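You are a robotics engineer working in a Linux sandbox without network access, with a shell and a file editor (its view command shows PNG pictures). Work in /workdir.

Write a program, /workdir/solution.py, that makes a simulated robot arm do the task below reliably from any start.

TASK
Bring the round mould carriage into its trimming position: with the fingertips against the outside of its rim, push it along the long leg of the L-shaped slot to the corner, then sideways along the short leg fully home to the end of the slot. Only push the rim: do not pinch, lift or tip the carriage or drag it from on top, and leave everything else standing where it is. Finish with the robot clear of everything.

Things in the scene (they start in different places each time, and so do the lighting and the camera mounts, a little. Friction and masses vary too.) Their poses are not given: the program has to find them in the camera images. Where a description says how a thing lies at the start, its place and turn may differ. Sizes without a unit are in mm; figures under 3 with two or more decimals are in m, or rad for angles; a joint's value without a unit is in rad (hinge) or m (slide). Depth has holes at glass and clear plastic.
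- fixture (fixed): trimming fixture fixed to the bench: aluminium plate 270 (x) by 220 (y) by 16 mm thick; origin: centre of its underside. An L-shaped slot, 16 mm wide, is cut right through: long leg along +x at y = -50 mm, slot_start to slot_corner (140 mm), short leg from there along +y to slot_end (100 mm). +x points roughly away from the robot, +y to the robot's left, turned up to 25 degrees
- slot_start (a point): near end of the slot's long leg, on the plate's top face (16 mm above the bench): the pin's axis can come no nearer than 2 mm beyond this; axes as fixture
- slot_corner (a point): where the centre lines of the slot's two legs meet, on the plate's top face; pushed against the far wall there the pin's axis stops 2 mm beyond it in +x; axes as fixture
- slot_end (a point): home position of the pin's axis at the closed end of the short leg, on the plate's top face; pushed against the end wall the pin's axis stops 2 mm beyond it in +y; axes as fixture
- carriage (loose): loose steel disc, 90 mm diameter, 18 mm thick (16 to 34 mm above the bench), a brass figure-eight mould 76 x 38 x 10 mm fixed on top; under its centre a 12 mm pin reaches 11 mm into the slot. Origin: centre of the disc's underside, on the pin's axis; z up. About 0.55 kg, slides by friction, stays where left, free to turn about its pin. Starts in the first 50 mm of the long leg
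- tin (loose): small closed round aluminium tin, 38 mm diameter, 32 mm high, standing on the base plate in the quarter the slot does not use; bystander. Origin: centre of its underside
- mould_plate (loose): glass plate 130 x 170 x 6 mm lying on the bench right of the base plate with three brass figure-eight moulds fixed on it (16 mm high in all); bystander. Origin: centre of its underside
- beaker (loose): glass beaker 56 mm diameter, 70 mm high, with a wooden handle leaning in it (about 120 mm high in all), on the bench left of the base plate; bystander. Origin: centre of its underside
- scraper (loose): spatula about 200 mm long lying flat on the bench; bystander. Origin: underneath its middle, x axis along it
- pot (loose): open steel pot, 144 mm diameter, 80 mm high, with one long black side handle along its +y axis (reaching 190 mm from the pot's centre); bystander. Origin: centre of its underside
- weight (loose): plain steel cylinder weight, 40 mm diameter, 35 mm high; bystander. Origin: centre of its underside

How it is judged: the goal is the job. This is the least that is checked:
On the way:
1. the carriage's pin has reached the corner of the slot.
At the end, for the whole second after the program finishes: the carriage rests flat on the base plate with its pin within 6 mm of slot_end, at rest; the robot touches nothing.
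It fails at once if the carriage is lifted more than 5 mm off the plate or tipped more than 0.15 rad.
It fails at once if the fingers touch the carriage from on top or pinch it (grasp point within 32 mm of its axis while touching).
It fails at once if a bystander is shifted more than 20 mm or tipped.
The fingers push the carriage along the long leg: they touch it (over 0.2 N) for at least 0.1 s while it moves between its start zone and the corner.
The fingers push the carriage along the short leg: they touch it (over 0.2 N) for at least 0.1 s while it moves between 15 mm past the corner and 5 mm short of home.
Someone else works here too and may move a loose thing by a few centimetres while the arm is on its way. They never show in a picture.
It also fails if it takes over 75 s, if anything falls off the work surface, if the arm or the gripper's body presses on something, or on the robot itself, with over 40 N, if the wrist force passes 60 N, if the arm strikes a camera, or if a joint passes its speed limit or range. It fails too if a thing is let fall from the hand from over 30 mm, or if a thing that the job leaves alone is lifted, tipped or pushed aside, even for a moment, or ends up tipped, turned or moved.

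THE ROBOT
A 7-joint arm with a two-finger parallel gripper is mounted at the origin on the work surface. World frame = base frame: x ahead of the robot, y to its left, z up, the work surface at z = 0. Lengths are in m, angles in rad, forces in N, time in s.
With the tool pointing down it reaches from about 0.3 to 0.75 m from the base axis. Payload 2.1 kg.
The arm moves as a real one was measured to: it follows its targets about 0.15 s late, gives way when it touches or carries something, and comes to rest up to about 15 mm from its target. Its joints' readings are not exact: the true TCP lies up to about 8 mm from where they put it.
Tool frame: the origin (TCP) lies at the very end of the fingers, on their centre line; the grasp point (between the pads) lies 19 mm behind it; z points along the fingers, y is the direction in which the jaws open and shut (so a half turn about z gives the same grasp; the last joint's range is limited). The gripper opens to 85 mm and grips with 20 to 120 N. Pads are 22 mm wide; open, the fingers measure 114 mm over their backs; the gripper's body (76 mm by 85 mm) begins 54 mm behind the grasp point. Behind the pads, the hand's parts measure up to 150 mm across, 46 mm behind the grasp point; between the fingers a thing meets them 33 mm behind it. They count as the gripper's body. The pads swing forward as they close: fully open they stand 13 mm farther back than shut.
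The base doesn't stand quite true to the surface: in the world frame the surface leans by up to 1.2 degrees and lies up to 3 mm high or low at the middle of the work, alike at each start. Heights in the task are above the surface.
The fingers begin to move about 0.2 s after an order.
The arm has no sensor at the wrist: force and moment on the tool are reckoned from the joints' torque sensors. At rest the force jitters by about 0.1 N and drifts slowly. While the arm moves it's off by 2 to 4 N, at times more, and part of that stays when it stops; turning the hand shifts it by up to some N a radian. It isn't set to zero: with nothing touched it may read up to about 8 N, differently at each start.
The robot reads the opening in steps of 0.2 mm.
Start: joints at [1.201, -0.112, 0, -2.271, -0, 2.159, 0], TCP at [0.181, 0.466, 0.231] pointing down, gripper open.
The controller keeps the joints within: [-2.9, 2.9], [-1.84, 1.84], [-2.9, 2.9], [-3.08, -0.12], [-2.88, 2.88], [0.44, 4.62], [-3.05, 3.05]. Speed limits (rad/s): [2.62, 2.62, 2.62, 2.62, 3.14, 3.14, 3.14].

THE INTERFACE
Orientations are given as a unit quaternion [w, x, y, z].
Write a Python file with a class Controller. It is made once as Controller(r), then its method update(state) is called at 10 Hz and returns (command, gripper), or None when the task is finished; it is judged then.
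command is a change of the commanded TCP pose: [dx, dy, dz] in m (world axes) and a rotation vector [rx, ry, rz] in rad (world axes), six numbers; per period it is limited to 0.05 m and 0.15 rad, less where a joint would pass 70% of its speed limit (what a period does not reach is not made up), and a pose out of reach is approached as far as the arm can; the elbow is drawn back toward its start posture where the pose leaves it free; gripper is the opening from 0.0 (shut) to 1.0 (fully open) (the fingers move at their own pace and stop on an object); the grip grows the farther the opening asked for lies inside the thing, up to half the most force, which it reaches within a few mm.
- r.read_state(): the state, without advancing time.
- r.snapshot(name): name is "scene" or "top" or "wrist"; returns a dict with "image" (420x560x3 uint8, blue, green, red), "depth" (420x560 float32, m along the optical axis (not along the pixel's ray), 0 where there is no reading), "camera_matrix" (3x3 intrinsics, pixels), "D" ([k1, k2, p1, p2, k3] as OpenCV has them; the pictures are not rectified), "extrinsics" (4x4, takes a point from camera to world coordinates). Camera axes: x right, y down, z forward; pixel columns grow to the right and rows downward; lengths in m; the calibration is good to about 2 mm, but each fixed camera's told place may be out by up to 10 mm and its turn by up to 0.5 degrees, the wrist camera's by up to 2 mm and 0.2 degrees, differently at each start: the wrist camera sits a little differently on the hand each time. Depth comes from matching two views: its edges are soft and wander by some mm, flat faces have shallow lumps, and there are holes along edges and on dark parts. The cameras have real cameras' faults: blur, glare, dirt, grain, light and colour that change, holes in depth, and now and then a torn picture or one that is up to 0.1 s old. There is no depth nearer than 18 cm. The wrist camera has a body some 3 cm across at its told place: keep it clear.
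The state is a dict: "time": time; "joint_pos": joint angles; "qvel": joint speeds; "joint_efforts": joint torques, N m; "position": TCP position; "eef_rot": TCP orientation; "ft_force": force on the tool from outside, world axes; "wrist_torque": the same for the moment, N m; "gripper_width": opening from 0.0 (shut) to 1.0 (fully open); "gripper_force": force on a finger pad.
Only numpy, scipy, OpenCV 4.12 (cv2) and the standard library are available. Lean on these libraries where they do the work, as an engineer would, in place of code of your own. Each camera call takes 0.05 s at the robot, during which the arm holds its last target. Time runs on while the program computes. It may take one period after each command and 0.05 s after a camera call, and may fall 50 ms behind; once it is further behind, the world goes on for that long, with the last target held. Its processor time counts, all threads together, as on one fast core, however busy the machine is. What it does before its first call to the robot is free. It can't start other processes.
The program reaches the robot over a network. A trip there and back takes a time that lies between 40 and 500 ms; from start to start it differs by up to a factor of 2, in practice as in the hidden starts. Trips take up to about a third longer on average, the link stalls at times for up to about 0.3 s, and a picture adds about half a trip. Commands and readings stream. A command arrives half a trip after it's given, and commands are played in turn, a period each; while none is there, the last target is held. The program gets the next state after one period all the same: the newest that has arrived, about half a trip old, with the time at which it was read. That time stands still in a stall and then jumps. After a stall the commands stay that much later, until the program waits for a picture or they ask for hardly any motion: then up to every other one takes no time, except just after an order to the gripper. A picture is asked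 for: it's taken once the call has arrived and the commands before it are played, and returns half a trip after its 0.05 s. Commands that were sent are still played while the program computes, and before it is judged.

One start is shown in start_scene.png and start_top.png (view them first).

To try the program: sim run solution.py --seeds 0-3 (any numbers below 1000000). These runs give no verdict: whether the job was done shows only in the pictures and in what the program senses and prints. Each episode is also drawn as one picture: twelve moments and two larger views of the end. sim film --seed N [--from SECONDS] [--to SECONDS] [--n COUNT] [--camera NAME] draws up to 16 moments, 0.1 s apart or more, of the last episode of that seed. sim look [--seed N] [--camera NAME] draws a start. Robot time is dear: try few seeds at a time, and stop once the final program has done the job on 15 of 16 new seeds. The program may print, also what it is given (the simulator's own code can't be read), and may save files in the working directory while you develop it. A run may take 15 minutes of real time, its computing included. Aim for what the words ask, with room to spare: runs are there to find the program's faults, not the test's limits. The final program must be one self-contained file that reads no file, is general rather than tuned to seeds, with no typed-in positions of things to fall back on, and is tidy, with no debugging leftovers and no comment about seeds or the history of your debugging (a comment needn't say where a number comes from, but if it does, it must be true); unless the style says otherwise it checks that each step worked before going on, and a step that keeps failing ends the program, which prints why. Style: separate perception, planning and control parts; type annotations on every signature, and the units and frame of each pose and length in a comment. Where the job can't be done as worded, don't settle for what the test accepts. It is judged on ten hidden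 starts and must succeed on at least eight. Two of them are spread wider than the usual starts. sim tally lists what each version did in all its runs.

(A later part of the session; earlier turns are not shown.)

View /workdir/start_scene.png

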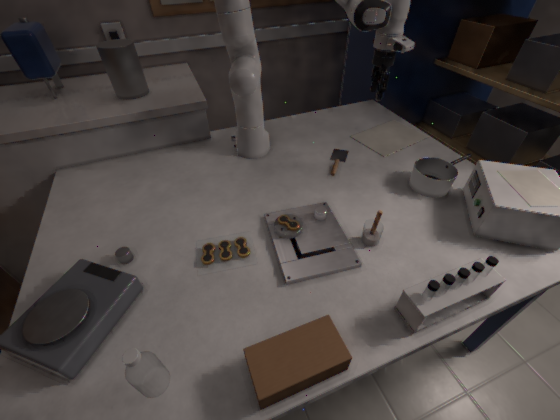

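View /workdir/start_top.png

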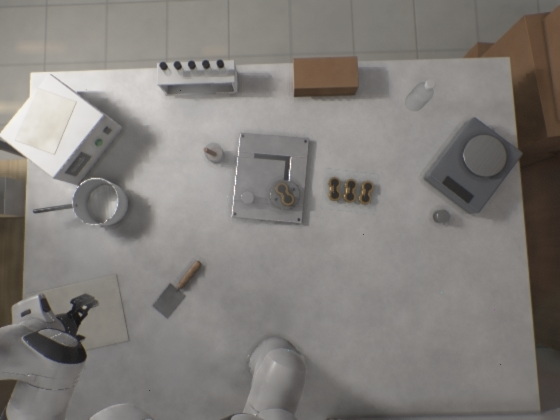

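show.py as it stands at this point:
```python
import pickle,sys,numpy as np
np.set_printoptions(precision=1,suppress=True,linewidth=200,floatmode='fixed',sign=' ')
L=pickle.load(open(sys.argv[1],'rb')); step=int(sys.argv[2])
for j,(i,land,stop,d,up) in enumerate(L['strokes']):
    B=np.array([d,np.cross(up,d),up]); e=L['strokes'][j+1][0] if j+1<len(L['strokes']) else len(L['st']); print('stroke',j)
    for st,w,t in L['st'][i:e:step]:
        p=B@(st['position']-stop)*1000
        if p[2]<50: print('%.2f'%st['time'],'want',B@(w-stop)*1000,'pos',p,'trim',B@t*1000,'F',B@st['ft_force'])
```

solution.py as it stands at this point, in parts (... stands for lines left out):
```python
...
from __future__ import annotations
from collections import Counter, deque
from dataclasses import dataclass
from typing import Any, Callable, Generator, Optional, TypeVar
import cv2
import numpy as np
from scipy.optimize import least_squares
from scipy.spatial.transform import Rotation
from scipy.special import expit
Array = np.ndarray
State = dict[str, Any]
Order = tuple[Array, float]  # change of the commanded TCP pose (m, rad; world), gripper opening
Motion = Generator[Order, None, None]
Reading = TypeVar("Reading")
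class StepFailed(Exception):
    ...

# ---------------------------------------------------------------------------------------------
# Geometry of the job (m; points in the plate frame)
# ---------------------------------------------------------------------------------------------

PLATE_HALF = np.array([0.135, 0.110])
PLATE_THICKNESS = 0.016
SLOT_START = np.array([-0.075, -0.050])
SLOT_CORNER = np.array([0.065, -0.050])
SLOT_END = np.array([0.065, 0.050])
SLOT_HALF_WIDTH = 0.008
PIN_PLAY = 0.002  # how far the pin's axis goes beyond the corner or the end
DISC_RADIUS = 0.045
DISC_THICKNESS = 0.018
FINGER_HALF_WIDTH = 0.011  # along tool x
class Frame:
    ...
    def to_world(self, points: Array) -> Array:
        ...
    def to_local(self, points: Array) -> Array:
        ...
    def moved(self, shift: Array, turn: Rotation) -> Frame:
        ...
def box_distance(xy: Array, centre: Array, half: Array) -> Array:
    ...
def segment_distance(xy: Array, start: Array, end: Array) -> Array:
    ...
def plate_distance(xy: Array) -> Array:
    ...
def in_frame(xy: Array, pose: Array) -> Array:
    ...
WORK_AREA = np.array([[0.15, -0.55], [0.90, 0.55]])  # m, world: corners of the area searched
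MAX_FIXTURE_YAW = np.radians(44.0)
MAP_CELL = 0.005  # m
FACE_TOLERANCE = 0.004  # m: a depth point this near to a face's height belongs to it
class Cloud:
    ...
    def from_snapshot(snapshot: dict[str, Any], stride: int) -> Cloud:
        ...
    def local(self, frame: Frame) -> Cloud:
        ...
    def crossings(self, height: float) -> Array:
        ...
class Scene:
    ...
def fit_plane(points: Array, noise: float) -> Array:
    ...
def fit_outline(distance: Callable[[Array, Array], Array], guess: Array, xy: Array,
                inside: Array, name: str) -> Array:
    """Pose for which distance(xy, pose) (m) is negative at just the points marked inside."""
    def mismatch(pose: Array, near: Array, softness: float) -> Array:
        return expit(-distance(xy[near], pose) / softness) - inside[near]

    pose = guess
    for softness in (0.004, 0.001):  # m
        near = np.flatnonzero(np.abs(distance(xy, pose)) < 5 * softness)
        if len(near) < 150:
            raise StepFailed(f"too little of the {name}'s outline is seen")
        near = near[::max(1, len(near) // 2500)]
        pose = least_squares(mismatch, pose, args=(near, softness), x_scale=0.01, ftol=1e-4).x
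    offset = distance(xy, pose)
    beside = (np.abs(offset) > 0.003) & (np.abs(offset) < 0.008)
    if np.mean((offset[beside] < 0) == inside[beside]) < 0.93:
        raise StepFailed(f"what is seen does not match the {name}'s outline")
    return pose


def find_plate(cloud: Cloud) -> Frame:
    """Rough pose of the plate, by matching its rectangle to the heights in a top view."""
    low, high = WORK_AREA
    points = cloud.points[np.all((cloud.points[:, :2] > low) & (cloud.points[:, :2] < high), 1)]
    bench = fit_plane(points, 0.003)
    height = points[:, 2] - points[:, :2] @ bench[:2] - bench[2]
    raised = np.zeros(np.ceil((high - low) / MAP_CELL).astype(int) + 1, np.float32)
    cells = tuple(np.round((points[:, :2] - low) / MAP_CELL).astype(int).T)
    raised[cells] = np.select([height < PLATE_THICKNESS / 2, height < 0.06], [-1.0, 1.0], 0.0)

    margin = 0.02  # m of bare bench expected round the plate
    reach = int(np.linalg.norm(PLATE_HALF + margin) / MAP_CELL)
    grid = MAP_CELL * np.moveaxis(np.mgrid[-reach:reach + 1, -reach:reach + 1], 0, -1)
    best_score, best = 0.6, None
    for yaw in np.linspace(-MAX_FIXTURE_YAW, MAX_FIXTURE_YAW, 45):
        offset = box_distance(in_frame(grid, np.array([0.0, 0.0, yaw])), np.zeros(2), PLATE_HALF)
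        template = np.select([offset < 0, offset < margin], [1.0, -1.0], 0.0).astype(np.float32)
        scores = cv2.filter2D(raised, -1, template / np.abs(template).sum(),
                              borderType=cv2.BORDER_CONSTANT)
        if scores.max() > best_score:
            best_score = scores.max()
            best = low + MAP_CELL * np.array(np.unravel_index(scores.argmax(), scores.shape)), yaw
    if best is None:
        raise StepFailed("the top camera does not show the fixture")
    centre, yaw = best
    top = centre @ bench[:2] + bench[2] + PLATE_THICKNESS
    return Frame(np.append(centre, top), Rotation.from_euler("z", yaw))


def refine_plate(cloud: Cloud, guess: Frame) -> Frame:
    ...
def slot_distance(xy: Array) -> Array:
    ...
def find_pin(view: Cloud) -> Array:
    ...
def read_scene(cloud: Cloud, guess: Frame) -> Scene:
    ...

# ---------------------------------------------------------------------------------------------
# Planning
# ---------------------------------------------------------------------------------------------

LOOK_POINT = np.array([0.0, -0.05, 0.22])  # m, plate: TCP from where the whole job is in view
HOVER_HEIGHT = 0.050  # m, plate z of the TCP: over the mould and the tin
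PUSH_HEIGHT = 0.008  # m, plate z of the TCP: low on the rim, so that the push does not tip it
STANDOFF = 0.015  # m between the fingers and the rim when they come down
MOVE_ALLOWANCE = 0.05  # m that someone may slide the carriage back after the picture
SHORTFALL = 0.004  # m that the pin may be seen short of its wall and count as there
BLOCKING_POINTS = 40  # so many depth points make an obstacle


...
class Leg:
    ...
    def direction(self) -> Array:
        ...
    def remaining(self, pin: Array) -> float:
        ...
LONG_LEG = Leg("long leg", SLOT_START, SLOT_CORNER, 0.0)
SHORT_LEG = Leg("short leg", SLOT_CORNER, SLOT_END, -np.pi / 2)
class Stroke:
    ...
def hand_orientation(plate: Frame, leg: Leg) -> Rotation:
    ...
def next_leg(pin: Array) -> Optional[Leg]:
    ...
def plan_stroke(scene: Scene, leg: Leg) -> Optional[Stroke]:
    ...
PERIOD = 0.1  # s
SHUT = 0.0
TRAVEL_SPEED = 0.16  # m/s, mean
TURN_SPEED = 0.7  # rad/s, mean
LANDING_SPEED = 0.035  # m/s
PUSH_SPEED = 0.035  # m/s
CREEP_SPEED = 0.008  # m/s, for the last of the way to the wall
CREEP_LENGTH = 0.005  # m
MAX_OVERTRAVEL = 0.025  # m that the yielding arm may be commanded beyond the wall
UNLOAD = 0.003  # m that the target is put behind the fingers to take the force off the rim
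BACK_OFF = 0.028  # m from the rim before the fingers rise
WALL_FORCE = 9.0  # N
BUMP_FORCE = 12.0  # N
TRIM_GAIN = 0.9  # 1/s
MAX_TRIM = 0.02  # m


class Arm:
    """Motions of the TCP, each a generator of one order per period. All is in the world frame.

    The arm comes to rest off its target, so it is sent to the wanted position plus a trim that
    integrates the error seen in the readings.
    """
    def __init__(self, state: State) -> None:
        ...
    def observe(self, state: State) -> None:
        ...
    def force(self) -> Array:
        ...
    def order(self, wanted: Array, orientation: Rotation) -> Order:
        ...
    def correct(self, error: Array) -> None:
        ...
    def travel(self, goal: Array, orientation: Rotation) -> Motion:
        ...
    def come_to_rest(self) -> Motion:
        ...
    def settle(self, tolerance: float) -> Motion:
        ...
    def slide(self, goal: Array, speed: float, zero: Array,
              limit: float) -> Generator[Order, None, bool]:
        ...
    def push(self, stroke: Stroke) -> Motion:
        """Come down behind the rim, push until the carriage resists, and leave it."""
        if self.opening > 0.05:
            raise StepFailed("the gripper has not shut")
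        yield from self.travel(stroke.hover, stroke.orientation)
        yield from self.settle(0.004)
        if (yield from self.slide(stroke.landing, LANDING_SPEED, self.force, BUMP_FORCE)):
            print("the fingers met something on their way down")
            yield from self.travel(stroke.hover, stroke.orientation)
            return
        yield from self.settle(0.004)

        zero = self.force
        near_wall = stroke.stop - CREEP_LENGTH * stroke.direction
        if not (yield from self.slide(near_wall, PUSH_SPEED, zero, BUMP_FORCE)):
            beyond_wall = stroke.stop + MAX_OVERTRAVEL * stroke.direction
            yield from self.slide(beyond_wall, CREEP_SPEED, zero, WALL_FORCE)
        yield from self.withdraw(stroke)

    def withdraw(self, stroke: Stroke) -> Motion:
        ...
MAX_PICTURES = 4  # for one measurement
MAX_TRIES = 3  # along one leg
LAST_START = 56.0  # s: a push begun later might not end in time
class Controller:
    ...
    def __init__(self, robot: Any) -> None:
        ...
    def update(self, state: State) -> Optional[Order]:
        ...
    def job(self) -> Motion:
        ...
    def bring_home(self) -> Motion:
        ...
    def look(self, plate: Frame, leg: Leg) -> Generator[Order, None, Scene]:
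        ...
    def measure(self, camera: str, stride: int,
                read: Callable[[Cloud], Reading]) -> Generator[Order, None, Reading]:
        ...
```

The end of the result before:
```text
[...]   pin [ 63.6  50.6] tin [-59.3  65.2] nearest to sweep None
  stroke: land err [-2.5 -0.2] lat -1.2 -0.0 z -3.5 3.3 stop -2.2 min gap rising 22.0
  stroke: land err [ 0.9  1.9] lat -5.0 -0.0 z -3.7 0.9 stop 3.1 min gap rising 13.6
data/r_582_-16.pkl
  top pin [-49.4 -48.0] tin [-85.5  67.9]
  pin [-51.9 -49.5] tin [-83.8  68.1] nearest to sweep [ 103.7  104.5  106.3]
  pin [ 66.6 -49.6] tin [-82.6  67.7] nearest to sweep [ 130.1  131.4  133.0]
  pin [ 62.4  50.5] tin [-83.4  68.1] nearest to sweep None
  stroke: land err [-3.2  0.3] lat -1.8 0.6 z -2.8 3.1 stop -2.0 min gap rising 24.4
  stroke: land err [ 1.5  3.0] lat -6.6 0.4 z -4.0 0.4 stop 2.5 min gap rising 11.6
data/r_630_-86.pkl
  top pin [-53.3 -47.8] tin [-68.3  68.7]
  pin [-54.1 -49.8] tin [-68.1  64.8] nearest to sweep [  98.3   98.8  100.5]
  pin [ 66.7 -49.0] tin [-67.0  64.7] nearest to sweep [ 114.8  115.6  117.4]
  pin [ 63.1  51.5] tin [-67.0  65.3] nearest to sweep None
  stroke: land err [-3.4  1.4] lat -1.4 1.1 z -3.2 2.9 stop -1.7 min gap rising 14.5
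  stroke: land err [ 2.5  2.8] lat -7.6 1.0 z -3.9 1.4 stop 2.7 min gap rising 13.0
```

```bash
cd /workdir; python3 show.py data/r_630_-86.pkl 2 | awk '/stroke 1/{f=1}f' | head -48
cat solution.py dbg_tail.py > inj.py; cat >> inj.py <<'E'
import dataclasses
_p2=plan_stroke; _seen=set()
def plan_stroke(scene,leg):
    s=_p2(scene,leg)
    if leg.name not in _seen:
        _seen.add(leg.name); s=dataclasses.replace(s,stop=s.stop-0.04*s.direction)
    return s
E
sim run inj.py --seeds 24
```

```text
stroke 1
23.87 want [-119.0    0.0   42.0] pos [-120.7    8.6   40.9] trim [-0.6 -1.7  1.0] F [-13.0  -8.9  -0.6]
24.07 want [-119.0    0.0   42.0] pos [-121.5    4.1   41.8] trim [-0.6 -1.7  1.0] F [-12.6  -7.7  -0.1]
24.27 want [-119.0    0.0   38.8] pos [-120.9    3.2   42.4] trim [-0.4 -2.0  1.0] F [-13.9  -8.8  -0.1]
24.47 want [-119.0    0.0   32.3] pos [-120.6    3.2   42.2] trim [-0.1 -2.6  1.0] F [-13.4  -8.2  -0.3]
24.67 want [-119.0    0.0   25.8] pos [-120.0    3.0   42.1] trim [ 0.1 -3.1  1.0] F [-13.1  -7.9  -0.3]
24.87 want [-119.0    0.0   19.4] pos [-119.0    3.4   40.1] trim [ 0.2 -3.7  1.0] F [-13.0  -7.9   1.0]
25.06 want [-119.0    0.0   12.9] pos [-117.4    5.3   33.0] trim [-0.1 -4.5  1.0] F [-13.6  -7.7  -0.1]
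25.27 want [-119.0    0.0    6.5] pos [-116.7    5.1   26.0] trim [-0.5 -5.5  1.0] F [-11.7 -10.3   1.2]
25.47 want [-119.0    0.0    0.0] pos [-116.4    4.6   19.9] trim [-0.9 -6.4  1.0] F [-13.2  -9.3   0.2]
25.67 want [-119.0    0.0    0.0] pos [-116.3    3.8   13.5] trim [-0.9 -6.4  1.0] F [-13.1  -9.2  -0.0]
25.87 want [-119.0    0.0    0.0] pos [-116.5    2.8    7.0] trim [-0.9 -6.4  1.0] F [-13.9  -9.3   0.7]
26.07 want [-119.0    0.0    0.0] pos [-117.0    1.9    1.2] trim [-0.9 -6.4  1.0] F [-14.2  -8.5   0.7]
26.25 want [-119.0    0.0    0.0] pos [-117.4    0.8    0.9] trim [-0.9 -6.4  1.0] F [-14.5  -7.8   1.1]
26.47 want [-115.5    0.0    0.0] pos [-117.6    0.2    1.4] trim [-0.9 -6.4  0.9] F [-13.6  -8.8   1.3]
26.67 want [-108.6    0.0    0.0] pos [-117.6    0.3    1.4] trim [-0.9 -6.4  0.6] F [-13.6  -8.8   1.4]
26.86 want [-101.7    0.0    0.0] pos [-117.6    0.3    1.3] trim [-0.9 -6.5  0.4] F [-13.7  -8.9   1.5]
27.07 want [-94.8   0.0   0.0] pos [-113.9   -0.9    1.3] trim [-0.9 -6.4  0.2] F [-13.3  -8.4   0.0]
27.27 want [-87.9   0.0   0.0] pos [-107.1   -3.1    1.2] trim [-0.9 -5.9 -0.1] F [-12.7  -8.4   0.8]
27.45 want [-81.0   0.0   0.0] pos [-101.7   -4.6    0.8] trim [-0.9 -5.2 -0.2] F [-13.3  -8.3   0.2]
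27.67 want [-74.1  -0.0   0.0] pos [-96.3  -5.6  -0.1] trim [-0.9 -4.2 -0.2] F [-13.6  -9.5   1.5]
27.87 want [-67.2   0.0   0.0] pos [-90.4  -6.8  -1.8] trim [-0.9 -3.0 -0.0] F [-12.2  -9.3   1.4]
28.06 want [-60.3   0.0   0.0] pos [-83.8  -7.6  -3.6] trim [-0.9 -1.7  0.5] F [-14.0  -9.6   1.5]
28.24 want [-53.4  -0.0   0.0] pos [-77.7  -7.3  -3.8] trim [-0.9 -0.5  1.2] F [-13.5 -11.3   2.5]
28.47 want [-46.5   0.0  -0.0] pos [-69.7  -5.9  -3.7] trim [-0.9  0.8  1.9] F [-12.7 -10.5   2.3]
28.67 want [-39.5   0.0   0.0] pos [-62.6  -4.5  -3.6] trim [-0.9  1.6  2.6] F [-12.5  -9.4   0.0]
28.87 want [-32.6   0.0   0.0] pos [-55.4  -3.0  -3.5] trim [-0.9  2.3  3.2] F [-13.2  -9.6   0.4]
29.07 want [-25.7   0.0   0.0] pos [-48.2  -1.7  -3.4] trim [-0.9  2.6  3.9] F [-12.6  -9.1   0.1]
29.24 want [-18.8  -0.0  -0.0] pos [-42.0  -0.8  -2.9] trim [-0.9  2.8  4.4] F [-13.5  -8.7  -0.5]
29.47 want [-11.9   0.0   0.0] pos [-34.2   0.0  -2.0] trim [-0.9  2.8  4.8] F [-13.8  -7.6  -0.5]
29.67 want [-5.0  0.0  0.0] pos [-27.2   0.5  -1.4] trim [-0.9  2.7  5.1] F [-14.1  -8.6   0.2]
29.84 want [-3.4  0.0  0.0] pos [-21.1   0.7  -0.9] trim [-0.9  2.6  5.3] F [-13.7  -8.9   1.1]
30.04 want [-1.8  0.0  0.0] pos [-14.2   0.8  -0.5] trim [-0.9  2.5  5.4] F [-13.0  -7.8   0.6]
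30.13 want [-0.3  0.0  0.0] pos [-11.0   0.9  -0.3] trim [-0.9  2.4  5.4] F [-14.7  -7.7   0.1]
30.47 want [ 1.3  0.0  0.0] pos [-5.6  1.0  0.3] trim [-0.9  2.2  5.3] F [-14.3  -7.7  -0.7]
30.67 want [ 2.9 -0.0  0.0] pos [-4.9  1.0  0.3] trim [-0.9  2.0  5.3] F [-14.5  -7.2  -0.7]
30.86 want [ 4.5 -0.0  0.0] pos [-3.0  0.9  0.4] trim [-0.9  1.8  5.2] F [-15.0  -6.5  -0.2]
31.07 want [ 6.1 -0.0  0.0] pos [-1.3  0.7  0.4] trim [-0.9  1.7  5.2] F [-14.1  -6.4  -0.9]
31.27 want [ 7.6 -0.0  0.0] pos [ 0.2  0.5  0.4] trim [-0.9  1.6  5.1] F [-15.2  -6.2  -1.1]
31.46 want [ 9.2  0.0 -0.0] pos [ 1.7  0.3  0.4] trim [-0.9  1.5  5.0] F [-16.7  -7.2  -0.5]
31.67 want [ 10.8   0.0   0.0] pos [ 1.8  0.3  0.4] trim [-0.9  1.5  4.9] F [-17.1  -7.8  -0.5]
31.86 want [ 12.4   0.0   0.0] pos [ 1.9  0.3  0.4] trim [-0.9  1.4  4.9] F [-18.1  -7.6  -0.4]
32.07 want [ 13.9   0.0   0.0] pos [ 2.0  0.3  0.4] trim [-0.9  1.3  4.8] F [-19.3  -7.6  -0.2]
32.27 want [15.5  0.0 -0.0] pos [ 2.1  0.2  0.5] trim [-0.9  1.3  4.7] F [-20.1  -7.4  -0.4]
32.46 want [ 17.1   0.0   0.0] pos [ 2.2  0.2  0.5] trim [-0.9  1.3  4.6] F [-20.6  -7.3  -0.9]
32.67 want [18.7 -0.0  0.0] pos [ 2.3  0.2  0.5] trim [-0.9  1.2  4.5] F [-21.2  -7.5  -0.7]
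32.86 want [20.3 -0.0  0.0] pos [ 2.4  0.1  0.5] trim [-0.9  1.2  4.5] F [-22.2  -7.4  -0.7]
33.07 want [21.8 -0.0 -0.0] pos [ 2.5  0.1  0.5] trim [-0.9  1.2  4.4] F [-23.2  -7.2  -1.1]
seed 24: ran (66.13 s, 0.07 s of it while the program computed)
  peaks (forces smoothed over 0.04 s; joint_speed as a share of its limit): {'wrist_N': 11.36, 'joint_speed': 0.33}
  printed:
      pin [-47.2 -50.2] plate [492.2 -89.1  19.1] [-0.3  0.4  1.9]
    pushing: 114 mm left along the long leg
      pin [ 53.3 -48.9] plate [489.9 -87.   18.8] [-0.2  0.4  2. ]
    pushing: 14 mm left along the long leg
      pin [ 66.9 -48. ] plate [490.2 -87.   18.8] [-0.1  0.4  2. ]
    pushing: 100 mm left along the short leg
      pin [63.5 32.8] plate [490.3 -86.9  18.9] [-0.1  0.4  1.9]
    pushing: 19 mm left along the short leg
      pin [62.9 51. ] plate [490.1 -86.9  18.9] [-0.1  0.4  2. ]
    home: the pin is 2.3 mm from slot_end
    data/r_492_-89.pkl
seed 24 drawn, picture: /workdir/pics/film_22_24.png
1 run
```

```bash
cd /workdir; python3 - <<'E'
s=open('solution.py').read()
def rep(a,b):
    global s
    assert s.count(a)==1,a
    s=s.replace(a,b)
rep("""        zero = self.force
""","""        self.trim = np.zeros(3)  # joint friction acts differently in the push than on the way down
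        zero = self.force
""")
rep("PUSH_HEIGHT = 0.008","PUSH_HEIGHT = 0.009")
s=s.replace("self.settle(0.004)","self.settle(SETTLED)")
rep("MAX_TRIM = 0.02  # m\n","MAX_TRIM = 0.02  # m\nSETTLED = 0.004  # m from the wanted position\n")
rep("SLOT_START = np","# The slot's place along x was measured in wrist pictures.\nSLOT_START = np")
rep("""        def mismatch""" if 0 else """    def mismatch(pose: Array, near: Array, softness: float) -> Array:""","""    def mismatch(pose: Array, near: Array, softness: float) -> Array:""")
open('solution.py','w').write(s)
E
mv data/r_* old/; cat solution.py dbg_tail.py > dbg.py; sim run dbg.py --seeds 20,22 | grep -E "seed|home|peaks"; python3 summ.py | grep stroke; sed -n '225,520p' solution.py; awk 'length>100' solution.py
```

```text
seed 20: ran (39.65 s, 0.08 s of it while the program computed)
  peaks (forces smoothed over 0.04 s; joint_speed as a share of its limit): {'wrist_N': 10.44, 'joint_speed': 0.32}
    home: the pin is 1.0 mm from slot_end
seed 22: ran (37.2 s, 0.07 s of it while the program computed)
  peaks (forces smoothed over 0.04 s; joint_speed as a share of its limit): {'wrist_N': 9.59, 'joint_speed': 0.32}
    home: the pin is 1.2 mm from slot_end
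seed 20 drawn, picture: /workdir/pics/film_24_20.png
seed 22 drawn, picture: /workdir/pics/film_24_22.png
  stroke: land err [-3.1  0.3] lat -1.3 2.5 z -2.8 3.0 stop -2.0 min gap rising 25.0
  stroke: land err [ 1.4  2.2] lat -1.9 0.8 z -4.8 0.8 stop 2.4 min gap rising 14.1
  stroke: land err [-3.5  1.5] lat -0.7 3.2 z -3.1 2.9 stop -1.7 min gap rising 14.6
  stroke: land err [ 1.1  2.5] lat -2.6 0.5 z -4.9 0.7 stop 2.6 min gap rising 11.6
    """Distance (m) of plate points from the slot's centre line."""
    return np.minimum(segment_distance(xy, SLOT_START, SLOT_CORNER),
                      segment_distance(xy, SLOT_CORNER, SLOT_END))


def find_pin(view: Cloud) -> Array:
    """The carriage's axis (x, y in m, plate) from its rim in a view in the plate frame."""
    xy = view.crossings(DISC_THICKNESS)
    high = view.points[:, 2] > DISC_THICKNESS - FACE_TOLERANCE
    over_slot = high & (slot_distance(xy) < DISC_RADIUS)
    if over_slot.sum() < 300:
        raise StepFailed("the carriage is not seen on the slot")
    pin = fit_outline(lambda xy, centre: np.linalg.norm(xy - centre, axis=1) - DISC_RADIUS,
                      np.median(xy[over_slot], axis=0), xy, high, "carriage")
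    if slot_distance(pin) > SLOT_HALF_WIDTH:
        raise StepFailed("the carriage's pin is not in the slot")
    return pin


def read_scene(cloud: Cloud, guess: Frame) -> Scene:
    """Plate, carriage and bystanders in a wrist view, given the plate's rough pose."""
    plate = refine_plate(cloud, guess)
    view = cloud.local(plate)
    pin = find_pin(view)
    raised = view.points[view.points[:, 2] > FACE_TOLERANCE]
    apart = np.linalg.norm(raised[:, :2] - pin, axis=1) > DISC_RADIUS + 0.008
    return Scene(plate, pin, raised[apart])


# ---------------------------------------------------------------------------------------------
# Planning
# ---------------------------------------------------------------------------------------------

LOOK_POINT = np.array([0.0, -0.05, 0.22])  # m, plate: TCP from where the whole job is in view
HOVER_HEIGHT = 0.050  # m, plate z of the TCP: over the mould and the tin
PUSH_HEIGHT = 0.009  # m, plate z of the TCP: low on the rim, so that the push does not tip it
STANDOFF = 0.015  # m between the fingers and the rim when they come down
MOVE_ALLOWANCE = 0.05  # m that someone may slide the carriage back after the picture
SHORTFALL = 0.004  # m that the pin may be seen short of its wall and count as there
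BLOCKING_POINTS = 40  # so many depth points make an obstacle


@dataclass(frozen=True)
class Leg:
    """One straight part of the slot."""

    name: str
    start: Array  # m, plate x, y
    end: Array  # m, plate x, y
    hand_yaw: float  # rad, plate: heading of tool x, which lies along the leg

    @property
    def direction(self) -> Array:
        """Unit vector (plate x, y) of the push."""
        return (self.end - self.start) / np.linalg.norm(self.end - self.start)

    def remaining(self, pin: Array) -> float:
        """Way (m) that the pin (m, plate) has left to the wall at the leg's end."""
        return float((self.end - pin) @ self.direction) + PIN_PLAY


LONG_LEG = Leg("long leg", SLOT_START, SLOT_CORNER, 0.0)
SHORT_LEG = Leg("short leg", SLOT_CORNER, SLOT_END, -np.pi / 2)


@dataclass(frozen=True)
class Stroke:
    """One push, as TCP positions (m, world) at one orientation of the tool (world)."""

    orientation: Rotation
    hover: Array  # above the landing
    landing: Array  # behind the rim
    stop: Array  # where the fingers should be when the pin meets the wall
    direction: Array  # unit vector of the push


def hand_orientation(plate: Frame, leg: Leg) -> Rotation:
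    """Tool orientation (world): down on the plate, the fingers' flat side facing along the leg."""
    return plate.rotation * Rotation.from_euler("xz", [np.pi, leg.hand_yaw])


def next_leg(pin: Array) -> Optional[Leg]:
    """The leg along which to push the pin (m, plate) next; None if it is home."""
    past_corner = pin[1] > SLOT_CORNER[1] + SLOT_HALF_WIDTH
    if not past_corner and LONG_LEG.remaining(pin) > SHORTFALL:
        return LONG_LEG
    return SHORT_LEG if SHORT_LEG.remaining(pin) > SHORTFALL else None


def plan_stroke(scene: Scene, leg: Leg) -> Optional[Stroke]:
    """The push along a leg; None if a bystander is in the way of the fingers or the carriage.

    The fingers land behind any place that the carriage may have been moved to since the picture.
    """
    reach = DISC_RADIUS + FINGER_HALF_WIDTH
    done = float((scene.pin - leg.start) @ leg.direction)
    rearmost = max(done - MOVE_ALLOWANCE, -PIN_PLAY)
    landing = leg.start + (rearmost - reach - STANDOFF) * leg.direction
    stop = leg.end + (PIN_PLAY - reach) * leg.direction

    xy = scene.others[:, :2]
    in_the_way = ((segment_distance(xy, scene.pin, leg.end) < DISC_RADIUS - PIN_PLAY)
                  | (segment_distance(xy, landing, stop) < FINGER_HALF_WIDTH + 0.005))
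    if in_the_way.sum() > BLOCKING_POINTS:
        return None

    plate = scene.plate
    return Stroke(orientation=hand_orientation(plate, leg),
                  hover=plate.to_world(np.append(landing, HOVER_HEIGHT)),
                  landing=plate.to_world(np.append(landing, PUSH_HEIGHT)),
                  stop=plate.to_world(np.append(stop, PUSH_HEIGHT)),
                  direction=plate.rotation.apply(np.append(leg.direction, 0.0)))


# ---------------------------------------------------------------------------------------------
# Control
# ---------------------------------------------------------------------------------------------

PERIOD = 0.1  # s
SHUT = 0.0
TRAVEL_SPEED = 0.16  # m/s, mean
TURN_SPEED = 0.7  # rad/s, mean
LANDING_SPEED = 0.035  # m/s
PUSH_SPEED = 0.035  # m/s
CREEP_SPEED = 0.008  # m/s, for the last of the way to the wall
CREEP_LENGTH = 0.005  # m
MAX_OVERTRAVEL = 0.025  # m that the yielding arm may be commanded beyond the wall
UNLOAD = 0.003  # m that the target is put behind the fingers to take the force off the rim
BACK_OFF = 0.028  # m from the rim before the fingers rise
WALL_FORCE = 9.0  # N
BUMP_FORCE = 12.0  # N
TRIM_GAIN = 0.9  # 1/s
MAX_TRIM = 0.02  # m
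SETTLED = 0.004  # m from the wanted position


class Arm:
    """Motions of the TCP, each a generator of one order per period. All is in the world frame.

    The arm comes to rest off its target, so it is sent to the wanted position plus a trim that
    integrates the error seen in the readings.
    """

    def __init__(self, state: State) -> None:
        self.wanted = np.array(state["position"])  # m
        self.trim = np.zeros(3)  # m
        self.commanded = self.wanted.copy()  # m
        self.orientation = Rotation.from_quat(np.roll(state["eef_rot"], -1))  # as commanded
        self.position = self.wanted.copy()  # m, as read
        self.opening = float(state["gripper_width"])  # share of fully open
        self.time = float(state["time"])  # s, of the newest reading
        self.elapsed = 0.0  # s since the reading before; zero while the link stalls
        self.forces = deque([np.array(state["ft_force"])], maxlen=3)  # N

    def observe(self, state: State) -> None:
        """Take in the newest readings."""
        self.elapsed = min(state["time"] - self.time, 2 * PERIOD)
        self.time = state["time"]
        self.position = np.array(state["position"])
        self.opening = state["gripper_width"]
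        if self.elapsed > 0:
            self.forces.append(np.array(state["ft_force"]))

    @property
    def force(self) -> Array:
        """Smoothed force on the tool (N). It has an offset, so only its changes tell."""
        return np.mean(self.forces, axis=0)

    def order(self, wanted: Array, orientation: Rotation) -> Order:
        """The order that takes the TCP to the wanted position (m) and orientation."""
        shift = wanted + self.trim - self.commanded
        turn = (orientation * self.orientation.inv()).as_rotvec()
        self.wanted, self.commanded, self.orientation = wanted, wanted + self.trim, orientation
        return np.concatenate([shift, turn]), SHUT

    def correct(self, error: Array) -> None:
        """Integrate a position error (m) into the trim."""
        self.trim = np.clip(self.trim + TRIM_GAIN * self.elapsed * error, -MAX_TRIM, MAX_TRIM)

    def travel(self, goal: Array, orientation: Rotation) -> Motion:
        """Move smoothly through free space to a position (m) and orientation."""
        start, start_orientation = self.wanted, self.orientation
        turn = (orientation * start_orientation.inv()).as_rotvec()
        duration = max(np.linalg.norm(goal - start) / TRAVEL_SPEED,
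                       np.linalg.norm(turn) / TURN_SPEED, 0.6)
        for phase in np.linspace(0.0, 1.0, int(np.ceil(duration / PERIOD)) + 1)[1:]:
            share = phase * phase * (3 - 2 * phase)
            yield self.order(start + share * (goal - start),
                             Rotation.from_rotvec(share * turn) * start_orientation)

    def come_to_rest(self) -> Motion:
        """Hold the target until the readings stand still."""
        recent: deque[Array] = deque(maxlen=3)
        for period in range(30):
            if self.elapsed > 0:
                recent.append(self.position)
                if period >= 5 and len(recent) == 3 and np.ptp(recent, axis=0).max() < 0.001:
                    return
            yield self.order(self.wanted, self.orientation)
        raise StepFailed("the arm does not come to rest")

    def settle(self, tolerance: float) -> Motion:
        """Come to rest, then trim until the TCP is within tolerance (m) of where it is wanted."""
        yield from self.come_to_rest()
        for _ in range(40):
            error = self.wanted - self.position
            if np.linalg.norm(error) < tolerance:
                return
            self.correct(error)
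            yield self.order(self.wanted, self.orientation)
        raise StepFailed("the arm does not reach its target")

    def slide(self, goal: Array, speed: float, zero: Array,
              limit: float) -> Generator[Order, None, bool]:
        """Follow the straight line to goal (m) at speed (m/s), trimming errors across it.

        Stops and returns True once the force against the motion is more than limit (N) above
        the free reading zero (N).
        """
        start = self.wanted
        length = np.linalg.norm(goal - start)
        direction = (goal - start) / length
        for share in np.linspace(0.0, 1.0, int(np.ceil(length / (speed * PERIOD))) + 1)[1:]:
            if (zero - self.force) @ direction > limit:
                return True
            error = start - self.position
            self.correct(error - (error @ direction) * direction)
            yield self.order(start + share * (goal - start), self.orientation)
        return False

    def push(self, stroke: Stroke) -> Motion:
        """Come down behind the rim, push until the carriage resists, and leave it."""
        if self.opening > 0.05:
            raise StepFailed("the gripper has not shut")
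        yield from self.travel(stroke.hover, stroke.orientation)
        yield from self.settle(SETTLED)
        if (yield from self.slide(stroke.landing, LANDING_SPEED, self.force, BUMP_FORCE)):
            print("the fingers met something on their way down")
            yield from self.travel(stroke.hover, stroke.orientation)
            return
        yield from self.settle(SETTLED)

        self.trim = np.zeros(3)  # joint friction acts differently in the push than on the way down
        zero = self.force
        near_wall = stroke.stop - CREEP_LENGTH * stroke.direction
        if not (yield from self.slide(near_wall, PUSH_SPEED, zero, BUMP_FORCE)):
            beyond_wall = stroke.stop + MAX_OVERTRAVEL * stroke.direction
            yield from self.slide(beyond_wall, CREEP_SPEED, zero, WALL_FORCE)
        yield from self.withdraw(stroke)

    def withdraw(self, stroke: Stroke) -> Motion:
        """Unload the rim, so that friction cannot lift it; then back away and rise."""
        lead = (self.commanded - self.position) @ stroke.direction
        yield from self.travel(self.wanted - (lead + UNLOAD) * stroke.direction, self.orientation)
        # The way back slopes upward because the fingertips sag when the arm reverses.
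        rise = stroke.hover - stroke.landing
        yield from self.travel(self.wanted - BACK_OFF * stroke.direction + rise / 3,
                               self.orientation)
        yield from self.travel(self.wanted + 2 * rise / 3, self.orientation)


# ---------------------------------------------------------------------------------------------
# The job
# ---------------------------------------------------------------------------------------------

MAX_PICTURES = 4  # for one measurement
MAX_TRIES = 3  # along one leg
LAST_START = 56.0  # s: a push begun later might not end in time


class Controller:
    """Looks, pushes and looks again until the carriage is seen at home."""

    def __init__(self, robot: Any) -> None:
        self.robot = robot
        self.arm = Arm(robot.read_state())
        self.orders = self.job()

    def update(self, state: State) -> Optional[Order]:
        """The next order, or None when the job is over."""
        self.arm.observe(state)
        return next(self.orders, None)

    def job(self) -> Motion:
        """Do the job; if it cannot be done, say why and raise the hand off the work."""
        try:
            yield from self.bring_home()
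        except StepFailed as reason:
            print(f"stopped: {reason}")
            yield from self.arm.travel(self.arm.wanted + [0.0, 0.0, HOVER_HEIGHT],
                                       self.arm.orientation)

    def bring_home(self) -> Motion:
        """Push along whichever leg the carriage's measured place calls for, until it is home."""
        plate = yield from self.measure("top", 1, find_plate)
        scene = yield from self.look(plate, LONG_LEG)
```

```bash
cd /workdir; sim run solution.py --seeds 100-107 | grep -v drawn
```

```bash
cd /workdir; cat > t4.py <<'E'
import re,glob,pickle,numpy as np,types,sys
src=open('solution.py').read().replace("    if best is None:","    print('score %.2f'%best_score,end=' ')\n    if best is None:").replace("    if np.mean((offset[beside]","    print('%.3f'%np.mean((offset[beside] < 0) == inside[beside]),end=' ')\n    if np.mean((offset[beside]")
S=types.ModuleType('S'); sys.modules['S']=S; exec(src,S.__dict__)
rng=np.random.default_rng(0); worst=0; bad=0;n=0
for f in glob.glob('old/r_*'):
    L=pickle.load(open(f,'rb')); g=S.find_plate(S.Cloud.from_snapshot(L['snap'][0][1],1))
    for _,x in L['snap'][1:]: sc=S.read_scene(S.Cloud.from_snapshot(x,2),g)
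    print()
import solution as S
for f in glob.glob('old/r_*'):
    L=pickle.load(open(f,'rb')); g=S.find_plate(S.Cloud.from_snapshot(L['snap'][0][1],1)); c=S.Cloud.from_snapshot(L['snap'][1][1],2); sc=S.read_scene(c,g)
    for k in range(6):
        a=rng.uniform(0,6.3); n+=1
        g2=sc.plate.moved(np.array([.025*np.cos(a),.025*np.sin(a),rng.choice([-.015,.015])]),S.Rotation.from_euler('z',rng.choice([-.07,.07])))
        try: worst=max(worst,np.linalg.norm(S.read_scene(c,g2).plate.origin-sc.plate.origin))
        except S.StepFailed as e: bad+=1; print(e)
print('25 mm / 4 deg wrong guess: worst',worst,'rejected',bad,'of',n)
E
python3 t4.py
```

```text
seed 100: ran (37.28 s)
  peaks (forces smoothed over 0.04 s; joint_speed as a share of its limit): {'wrist_N': 10.46, 'joint_speed': 0.32}
  printed:
    pushing: 95 mm left along the long leg
    pushing: 103 mm left along the short leg
    home: the pin is 1.6 mm from slot_end
seed 101: ran (40.3 s, 0.06 s of it while the program computed)
  peaks (forces smoothed over 0.04 s; joint_speed as a share of its limit): {'wrist_N': 12.37, 'joint_speed': 0.32}
  printed:
    pushing: 126 mm left along the long leg
    pushing: 103 mm left along the short leg
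    home: the pin is 1.3 mm from slot_end
seed 102: ran (37.54 s, 0.05 s of it while the program computed)
  peaks (forces smoothed over 0.04 s; joint_speed as a share of its limit): {'wrist_N': 12.91, 'joint_speed': 0.32}
  printed:
    pushing: 102 mm left along the long leg
    pushing: 103 mm left along the short leg
    home: the pin is 1.4 mm from slot_end
seed 103: ran (38.74 s, 0.06 s of it while the program computed)
  peaks (forces smoothed over 0.04 s; joint_speed as a share of its limit): {'wrist_N': 11.17, 'joint_speed': 0.33}
  printed:
    pushing: 101 mm left along the long leg
    pushing: 101 mm left along the short leg
    home: the pin is 1.3 mm from slot_end
seed 104: ran (36.78 s)
  peaks (forces smoothed over 0.04 s; joint_speed as a share of its limit): {'wrist_N': 10.99, 'joint_speed': 0.32}
  printed:
    pushing: 123 mm left along the long leg
    pushing: 104 mm left along the short leg
    home: the pin is 1.2 mm from slot_end
seed 105: ran (37.58 s)
  peaks (forces smoothed over 0.04 s; joint_speed as a share of its limit): {'wrist_N': 11.05, 'joint_speed': 0.32}
  printed:
    pushing: 121 mm left along the long leg
    pushing: 102 mm left along the short leg
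    home: the pin is 2.2 mm from slot_end
seed 106: ran (38.92 s, 0.06 s of it while the program computed)
  peaks (forces smoothed over 0.04 s; joint_speed as a share of its limit): {'wrist_N': 11.24, 'joint_speed': 0.32}
  printed:
    pushing: 96 mm left along the long leg
    pushing: 101 mm left along the short leg
    home: the pin is 1.4 mm from slot_end
seed 107: ran (37.81 s, 0.08 s of it while the program computed)
  peaks (forces smoothed over 0.04 s; joint_speed as a share of its limit): {'wrist_N': 11.16, 'joint_speed': 0.32}
  printed:
    pushing: 131 mm left along the long leg
    pushing: 101 mm left along the short leg
    home: the pin is 0.9 mm from slot_end
8 run
```

```text
score 0.83 0.999 1.000 1.000 0.999 1.000 1.000 0.999 1.000 
score 0.86 0.999 1.000 0.998 1.000 1.000 1.000 
score 0.85 1.000 1.000 0.998 1.000 0.999 1.000 0.999 1.000 
score 0.85 0.999 1.000 0.998 1.000 0.999 1.000 
score 0.83 0.998 1.000 0.999 1.000 0.997 0.999 0.999 1.000 
score 0.85 1.000 0.993 0.998 0.998 0.999 0.998 
score 0.85 0.999 1.000 0.998 1.000 0.999 1.000 0.999 1.000 1.000 1.000 
score 0.86 0.999 1.000 0.999 1.000 0.999 1.000 
score 0.86 1.000 0.997 0.998 0.999 0.999 1.000 
score 0.87 0.999 0.992 0.997 0.999 0.999 1.000 
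score 0.87 1.000 1.000 0.999 0.998 0.999 1.000 
score 0.84 1.000 1.000 0.999 1.000 0.999 1.000 0.999 1.000 
score 0.85 0.998 1.000 0.998 0.999 0.999 1.000 
25 mm / 4 deg wrong guess: worst 0.00012717260030800398 rejected 0 of 78
```

```bash
cd /workdir; sim run solution.py --seeds 108-115 | grep -v drawn; sim tally; python3 - <<'E'
import cv2,glob,numpy as np
t=[]
for s in range(100,116):
    im=cv2.imread(glob.glob(f'pics/film_*_{s}.png')[0]); a=cv2.resize(im[675:,:600],(300,225)); b=im[:225,:300]; c=im[450:675,900:]
    t.append(np.hstack([b,c,a]))
cv2.imwrite('pics/a.png',np.vstack([np.hstack(t[i:i+2]) for i in range(0,16,2)]))
E
sim film --seed 101 --from 29 --to 37 --n 12 --camera wrist
```

View /workdir/pics/a.png

```text
seed 108: ran (36.7 s, 0.09 s of it while the program computed)
  peaks (forces smoothed over 0.04 s; joint_speed as a share of its limit): {'wrist_N': 11.21, 'joint_speed': 0.32}
  printed:
    pushing: 129 mm left along the long leg
    pushing: 102 mm left along the short leg
    home: the pin is 1.2 mm from slot_end
seed 109: ran (38.58 s, 0.07 s of it while the program computed)
  peaks (forces smoothed over 0.04 s; joint_speed as a share of its limit): {'wrist_N': 11.69, 'joint_speed': 0.32}
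  printed:
    pushing: 112 mm left along the long leg
    pushing: 103 mm left along the short leg
    home: the pin is 2.2 mm from slot_end
seed 110: ran (38.11 s, 0.09 s of it while the program computed)
  peaks (forces smoothed over 0.04 s; joint_speed as a share of its limit): {'wrist_N': 11.96, 'joint_speed': 0.32}
  printed:
    pushing: 129 mm left along the long leg
    pushing: 101 mm left along the short leg
    home: the pin is 0.6 mm from slot_end
seed 111: ran (38.98 s, 0.09 s of it while the program computed)
  peaks (forces smoothed over 0.04 s; joint_speed as a share of its limit): {'wrist_N': 11.36, 'joint_speed': 0.32}
  printed:
    pushing: 139 mm left along the long leg
    pushing: 102 mm left along the short leg
    home: the pin is 1.5 mm from slot_end
seed 112: ran (38.95 s, 0.07 s of it while the program computed)
  peaks (forces smoothed over 0.04 s; joint_speed as a share of its limit): {'wrist_N': 12.6, 'joint_speed': 0.32}
  printed:
    pushing: 137 mm left along the long leg
    pushing: 103 mm left along the short leg
    home: the pin is 1.0 mm from slot_end
seed 113: ran (37.29 s, 0.08 s of it while the program computed)
  peaks (forces smoothed over 0.04 s; joint_speed as a share of its limit): {'wrist_N': 9.3, 'joint_speed': 0.32}
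  printed:
    pushing: 119 mm left along the long leg
    pushing: 102 mm left along the short leg
    home: the pin is 1.1 mm from slot_end
seed 114: ran (37.98 s, 0.08 s of it while the program computed)
  peaks (forces smoothed over 0.04 s; joint_speed as a share of its limit): {'wrist_N': 10.43, 'joint_speed': 0.33}
  printed:
    pushing: 95 mm left along the long leg
    pushing: 101 mm left along the short leg
    home: the pin is 1.2 mm from slot_end
seed 115: ran (38.68 s, 0.07 s of it while the program computed)
  peaks (forces smoothed over 0.04 s; joint_speed as a share of its limit): {'wrist_N': 12.86, 'joint_speed': 0.33}
  printed:
    pushing: 140 mm left along the long leg
    pushing: 100 mm left along the short leg
    home: the pin is 2.5 mm from slot_end
8 run
version 1, probe.py: 3 runs, on seeds 0-2; peak wrist force 0 N, highest fall 0 mm, largest shift of a thing to be left alone 0 mm
version 2, probe.py: 4 runs, on seeds 0-3; peak wrist force 1 N, highest fall 0 mm, largest shift of a thing to be left alone 0 mm
version 3, dbg.py: 2 runs, on seeds 0-1; peak wrist force 13 N, highest fall 0 mm, largest shift of a thing to be left alone 0 mm
version 4, touch.py: 2 runs, on seeds 4-5; peak wrist force 10 N, highest fall 0 mm, largest shift of a thing to be left alone 0 mm
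version 5, dbg.py: 6 runs, on seeds 10-15; peak wrist force 13 N, highest fall 0 mm, largest shift of a thing to be left alone 0 mm
version 6, dbg.py: 4 runs, on seeds 20-23; peak wrist force 12 N, highest fall 0 mm, largest shift of a thing to be left alone 0 mm
version 7, inj.py: 1 runs, on seeds 24; peak wrist force 11 N, highest fall 0 mm, largest shift of a thing to be left alone 0 mm
version 8, dbg.py: 2 runs, on seeds 20,22; peak wrist force 10 N, highest fall 0 mm, largest shift of a thing to be left alone 0 mm
version 9, solution.py as it stands: 16 runs, on seeds 100-115; peak wrist force 13 N, highest fall 0 mm, largest shift of a thing to be left alone 0 mm
picture: /workdir/pics/part_0_101.png
```

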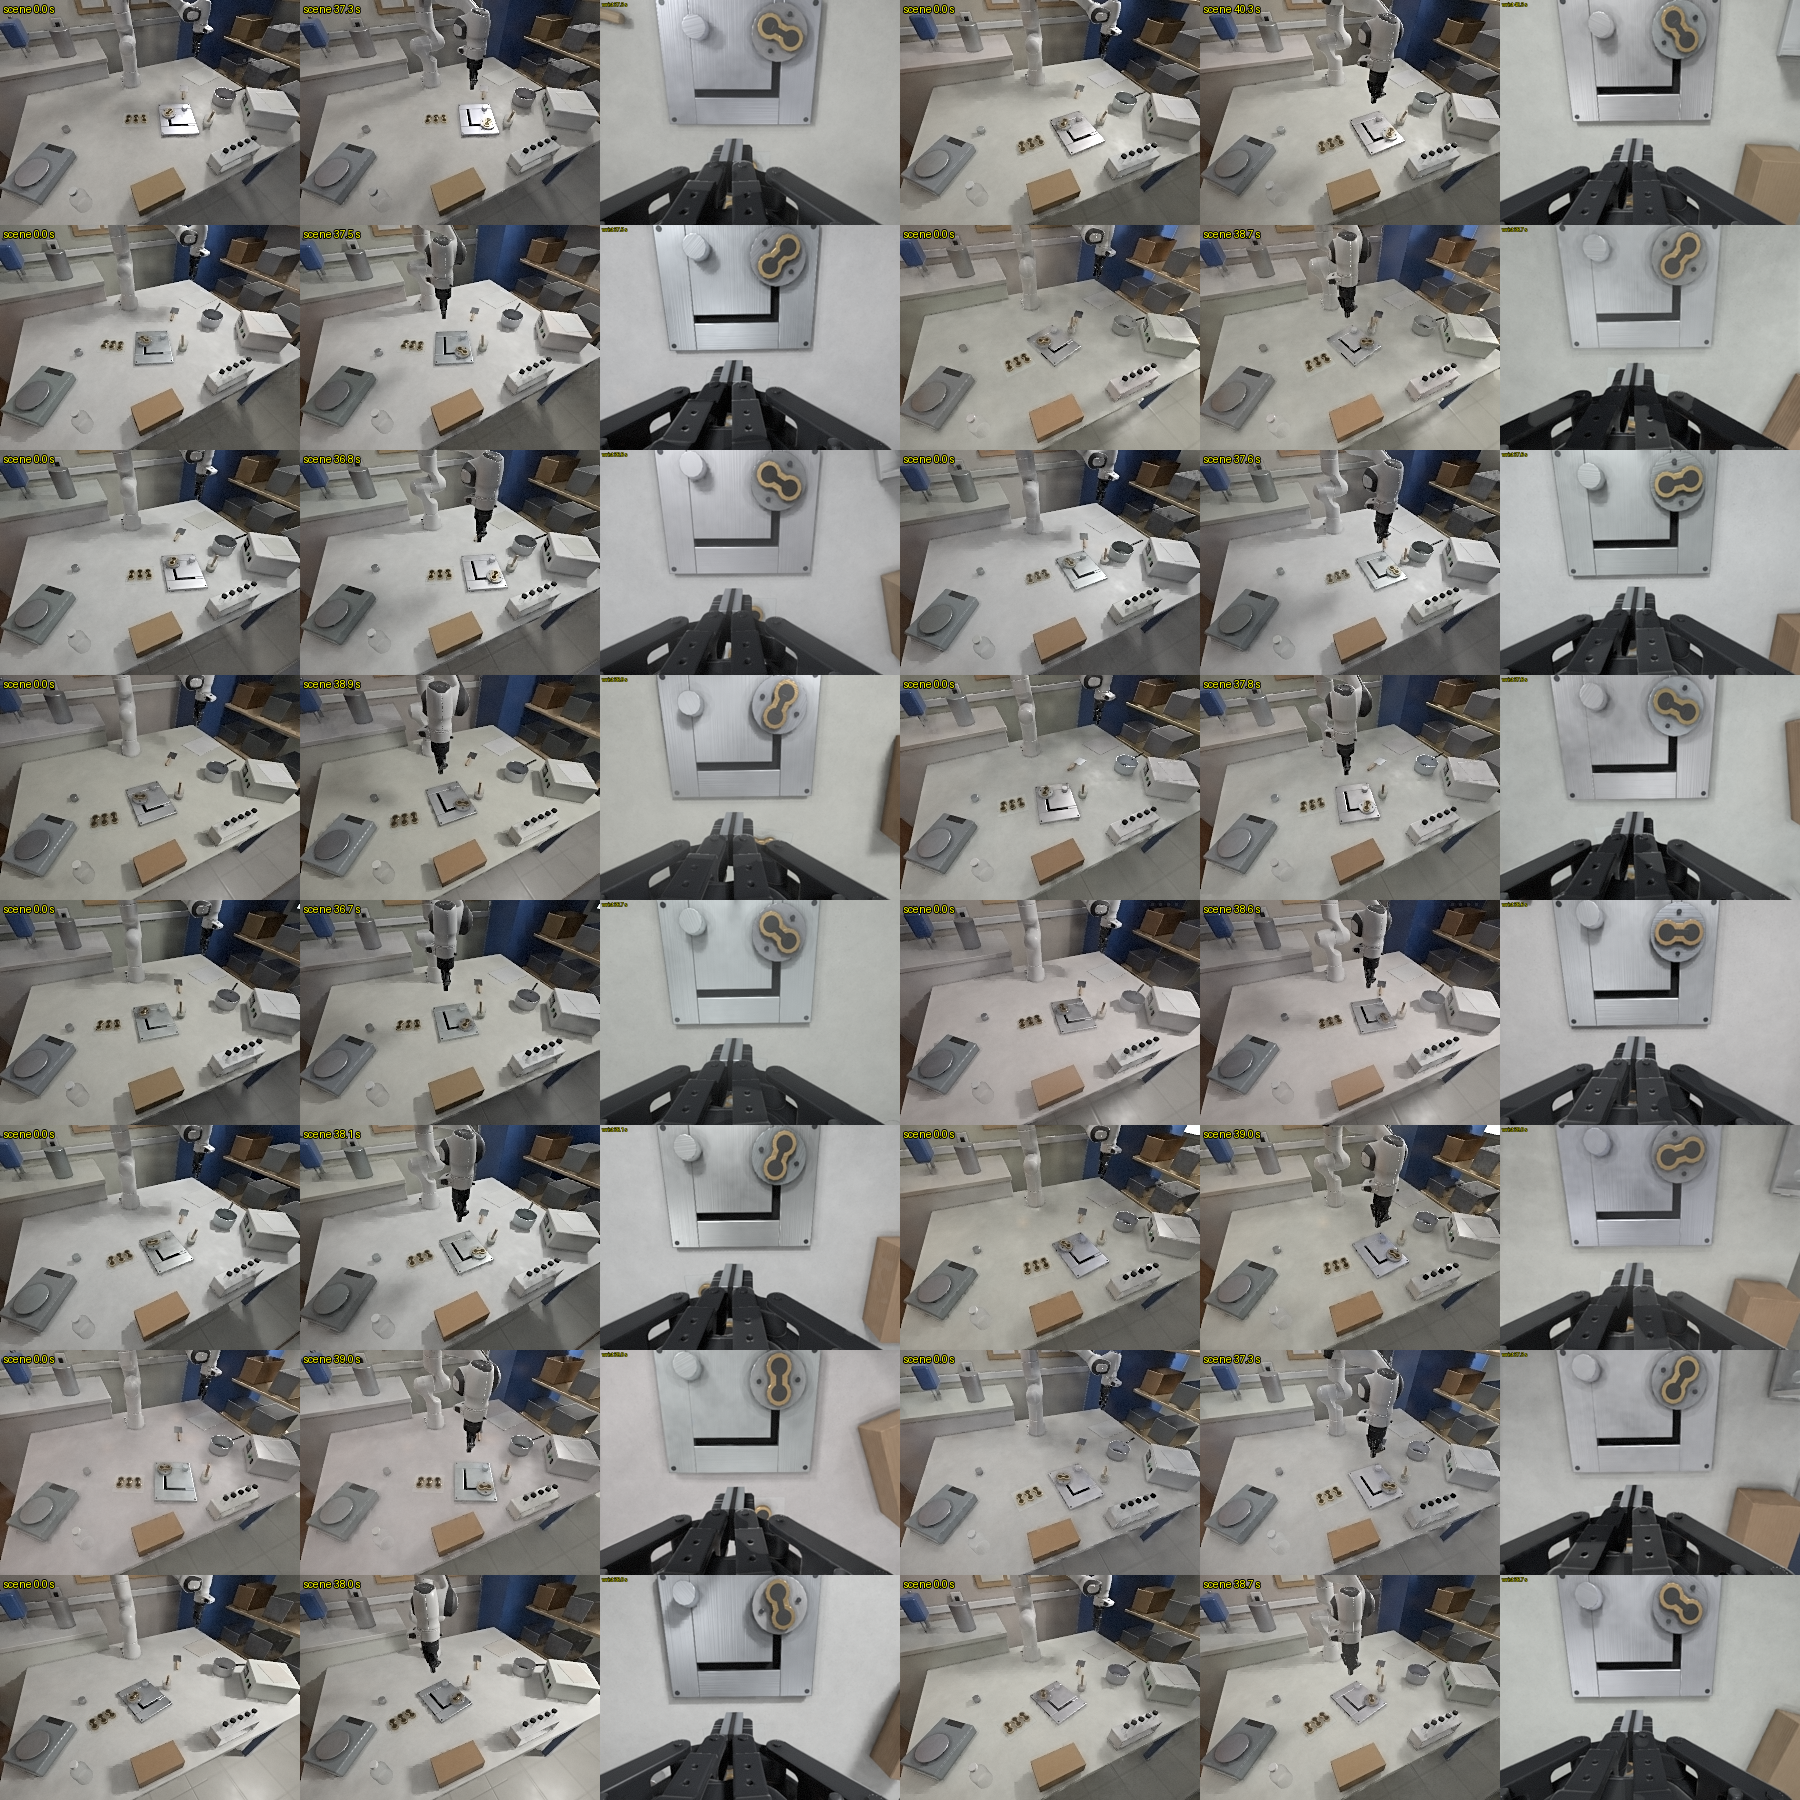

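View /workdir/pics/part_0_101.png

```bash
cd /workdir; mkdir -p dev; mv probe.py viz.py v2.py t?.py dbg*.py show.py summ.py touch.py inj.py data old dev/; rm -rf __pycache__; ls; grep -nE "seed|pickle|open\(" solution.py
```

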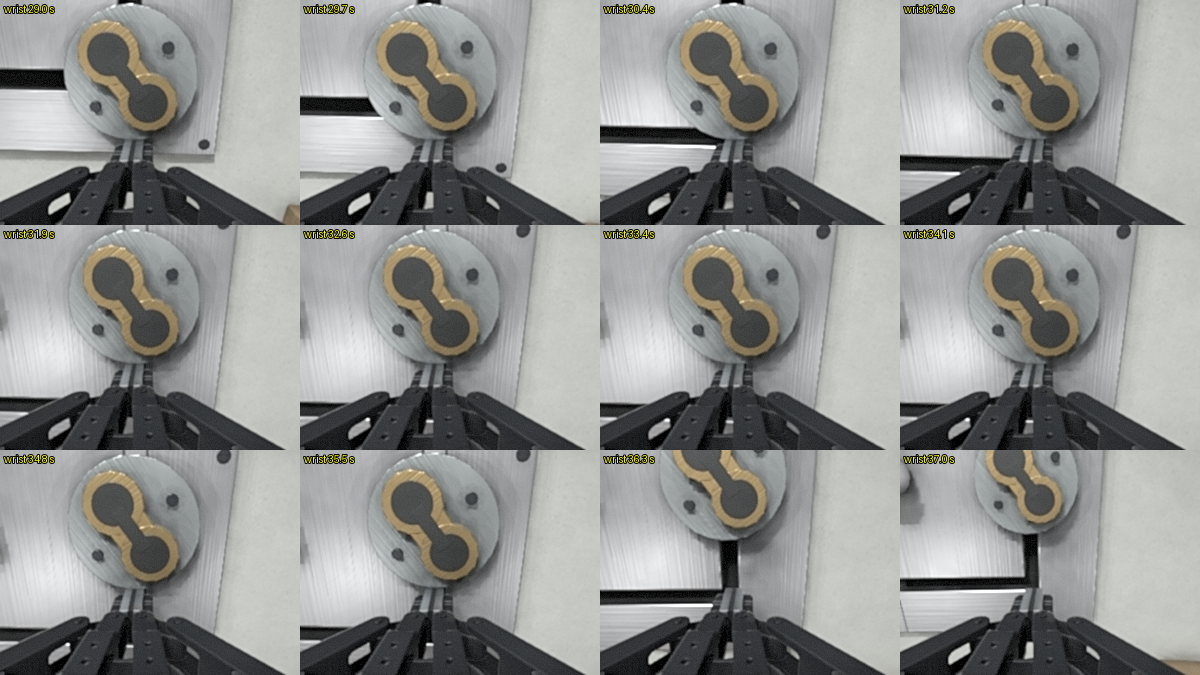

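```text
dev
pics
solution.py
start_scene.png
start_top.png
```

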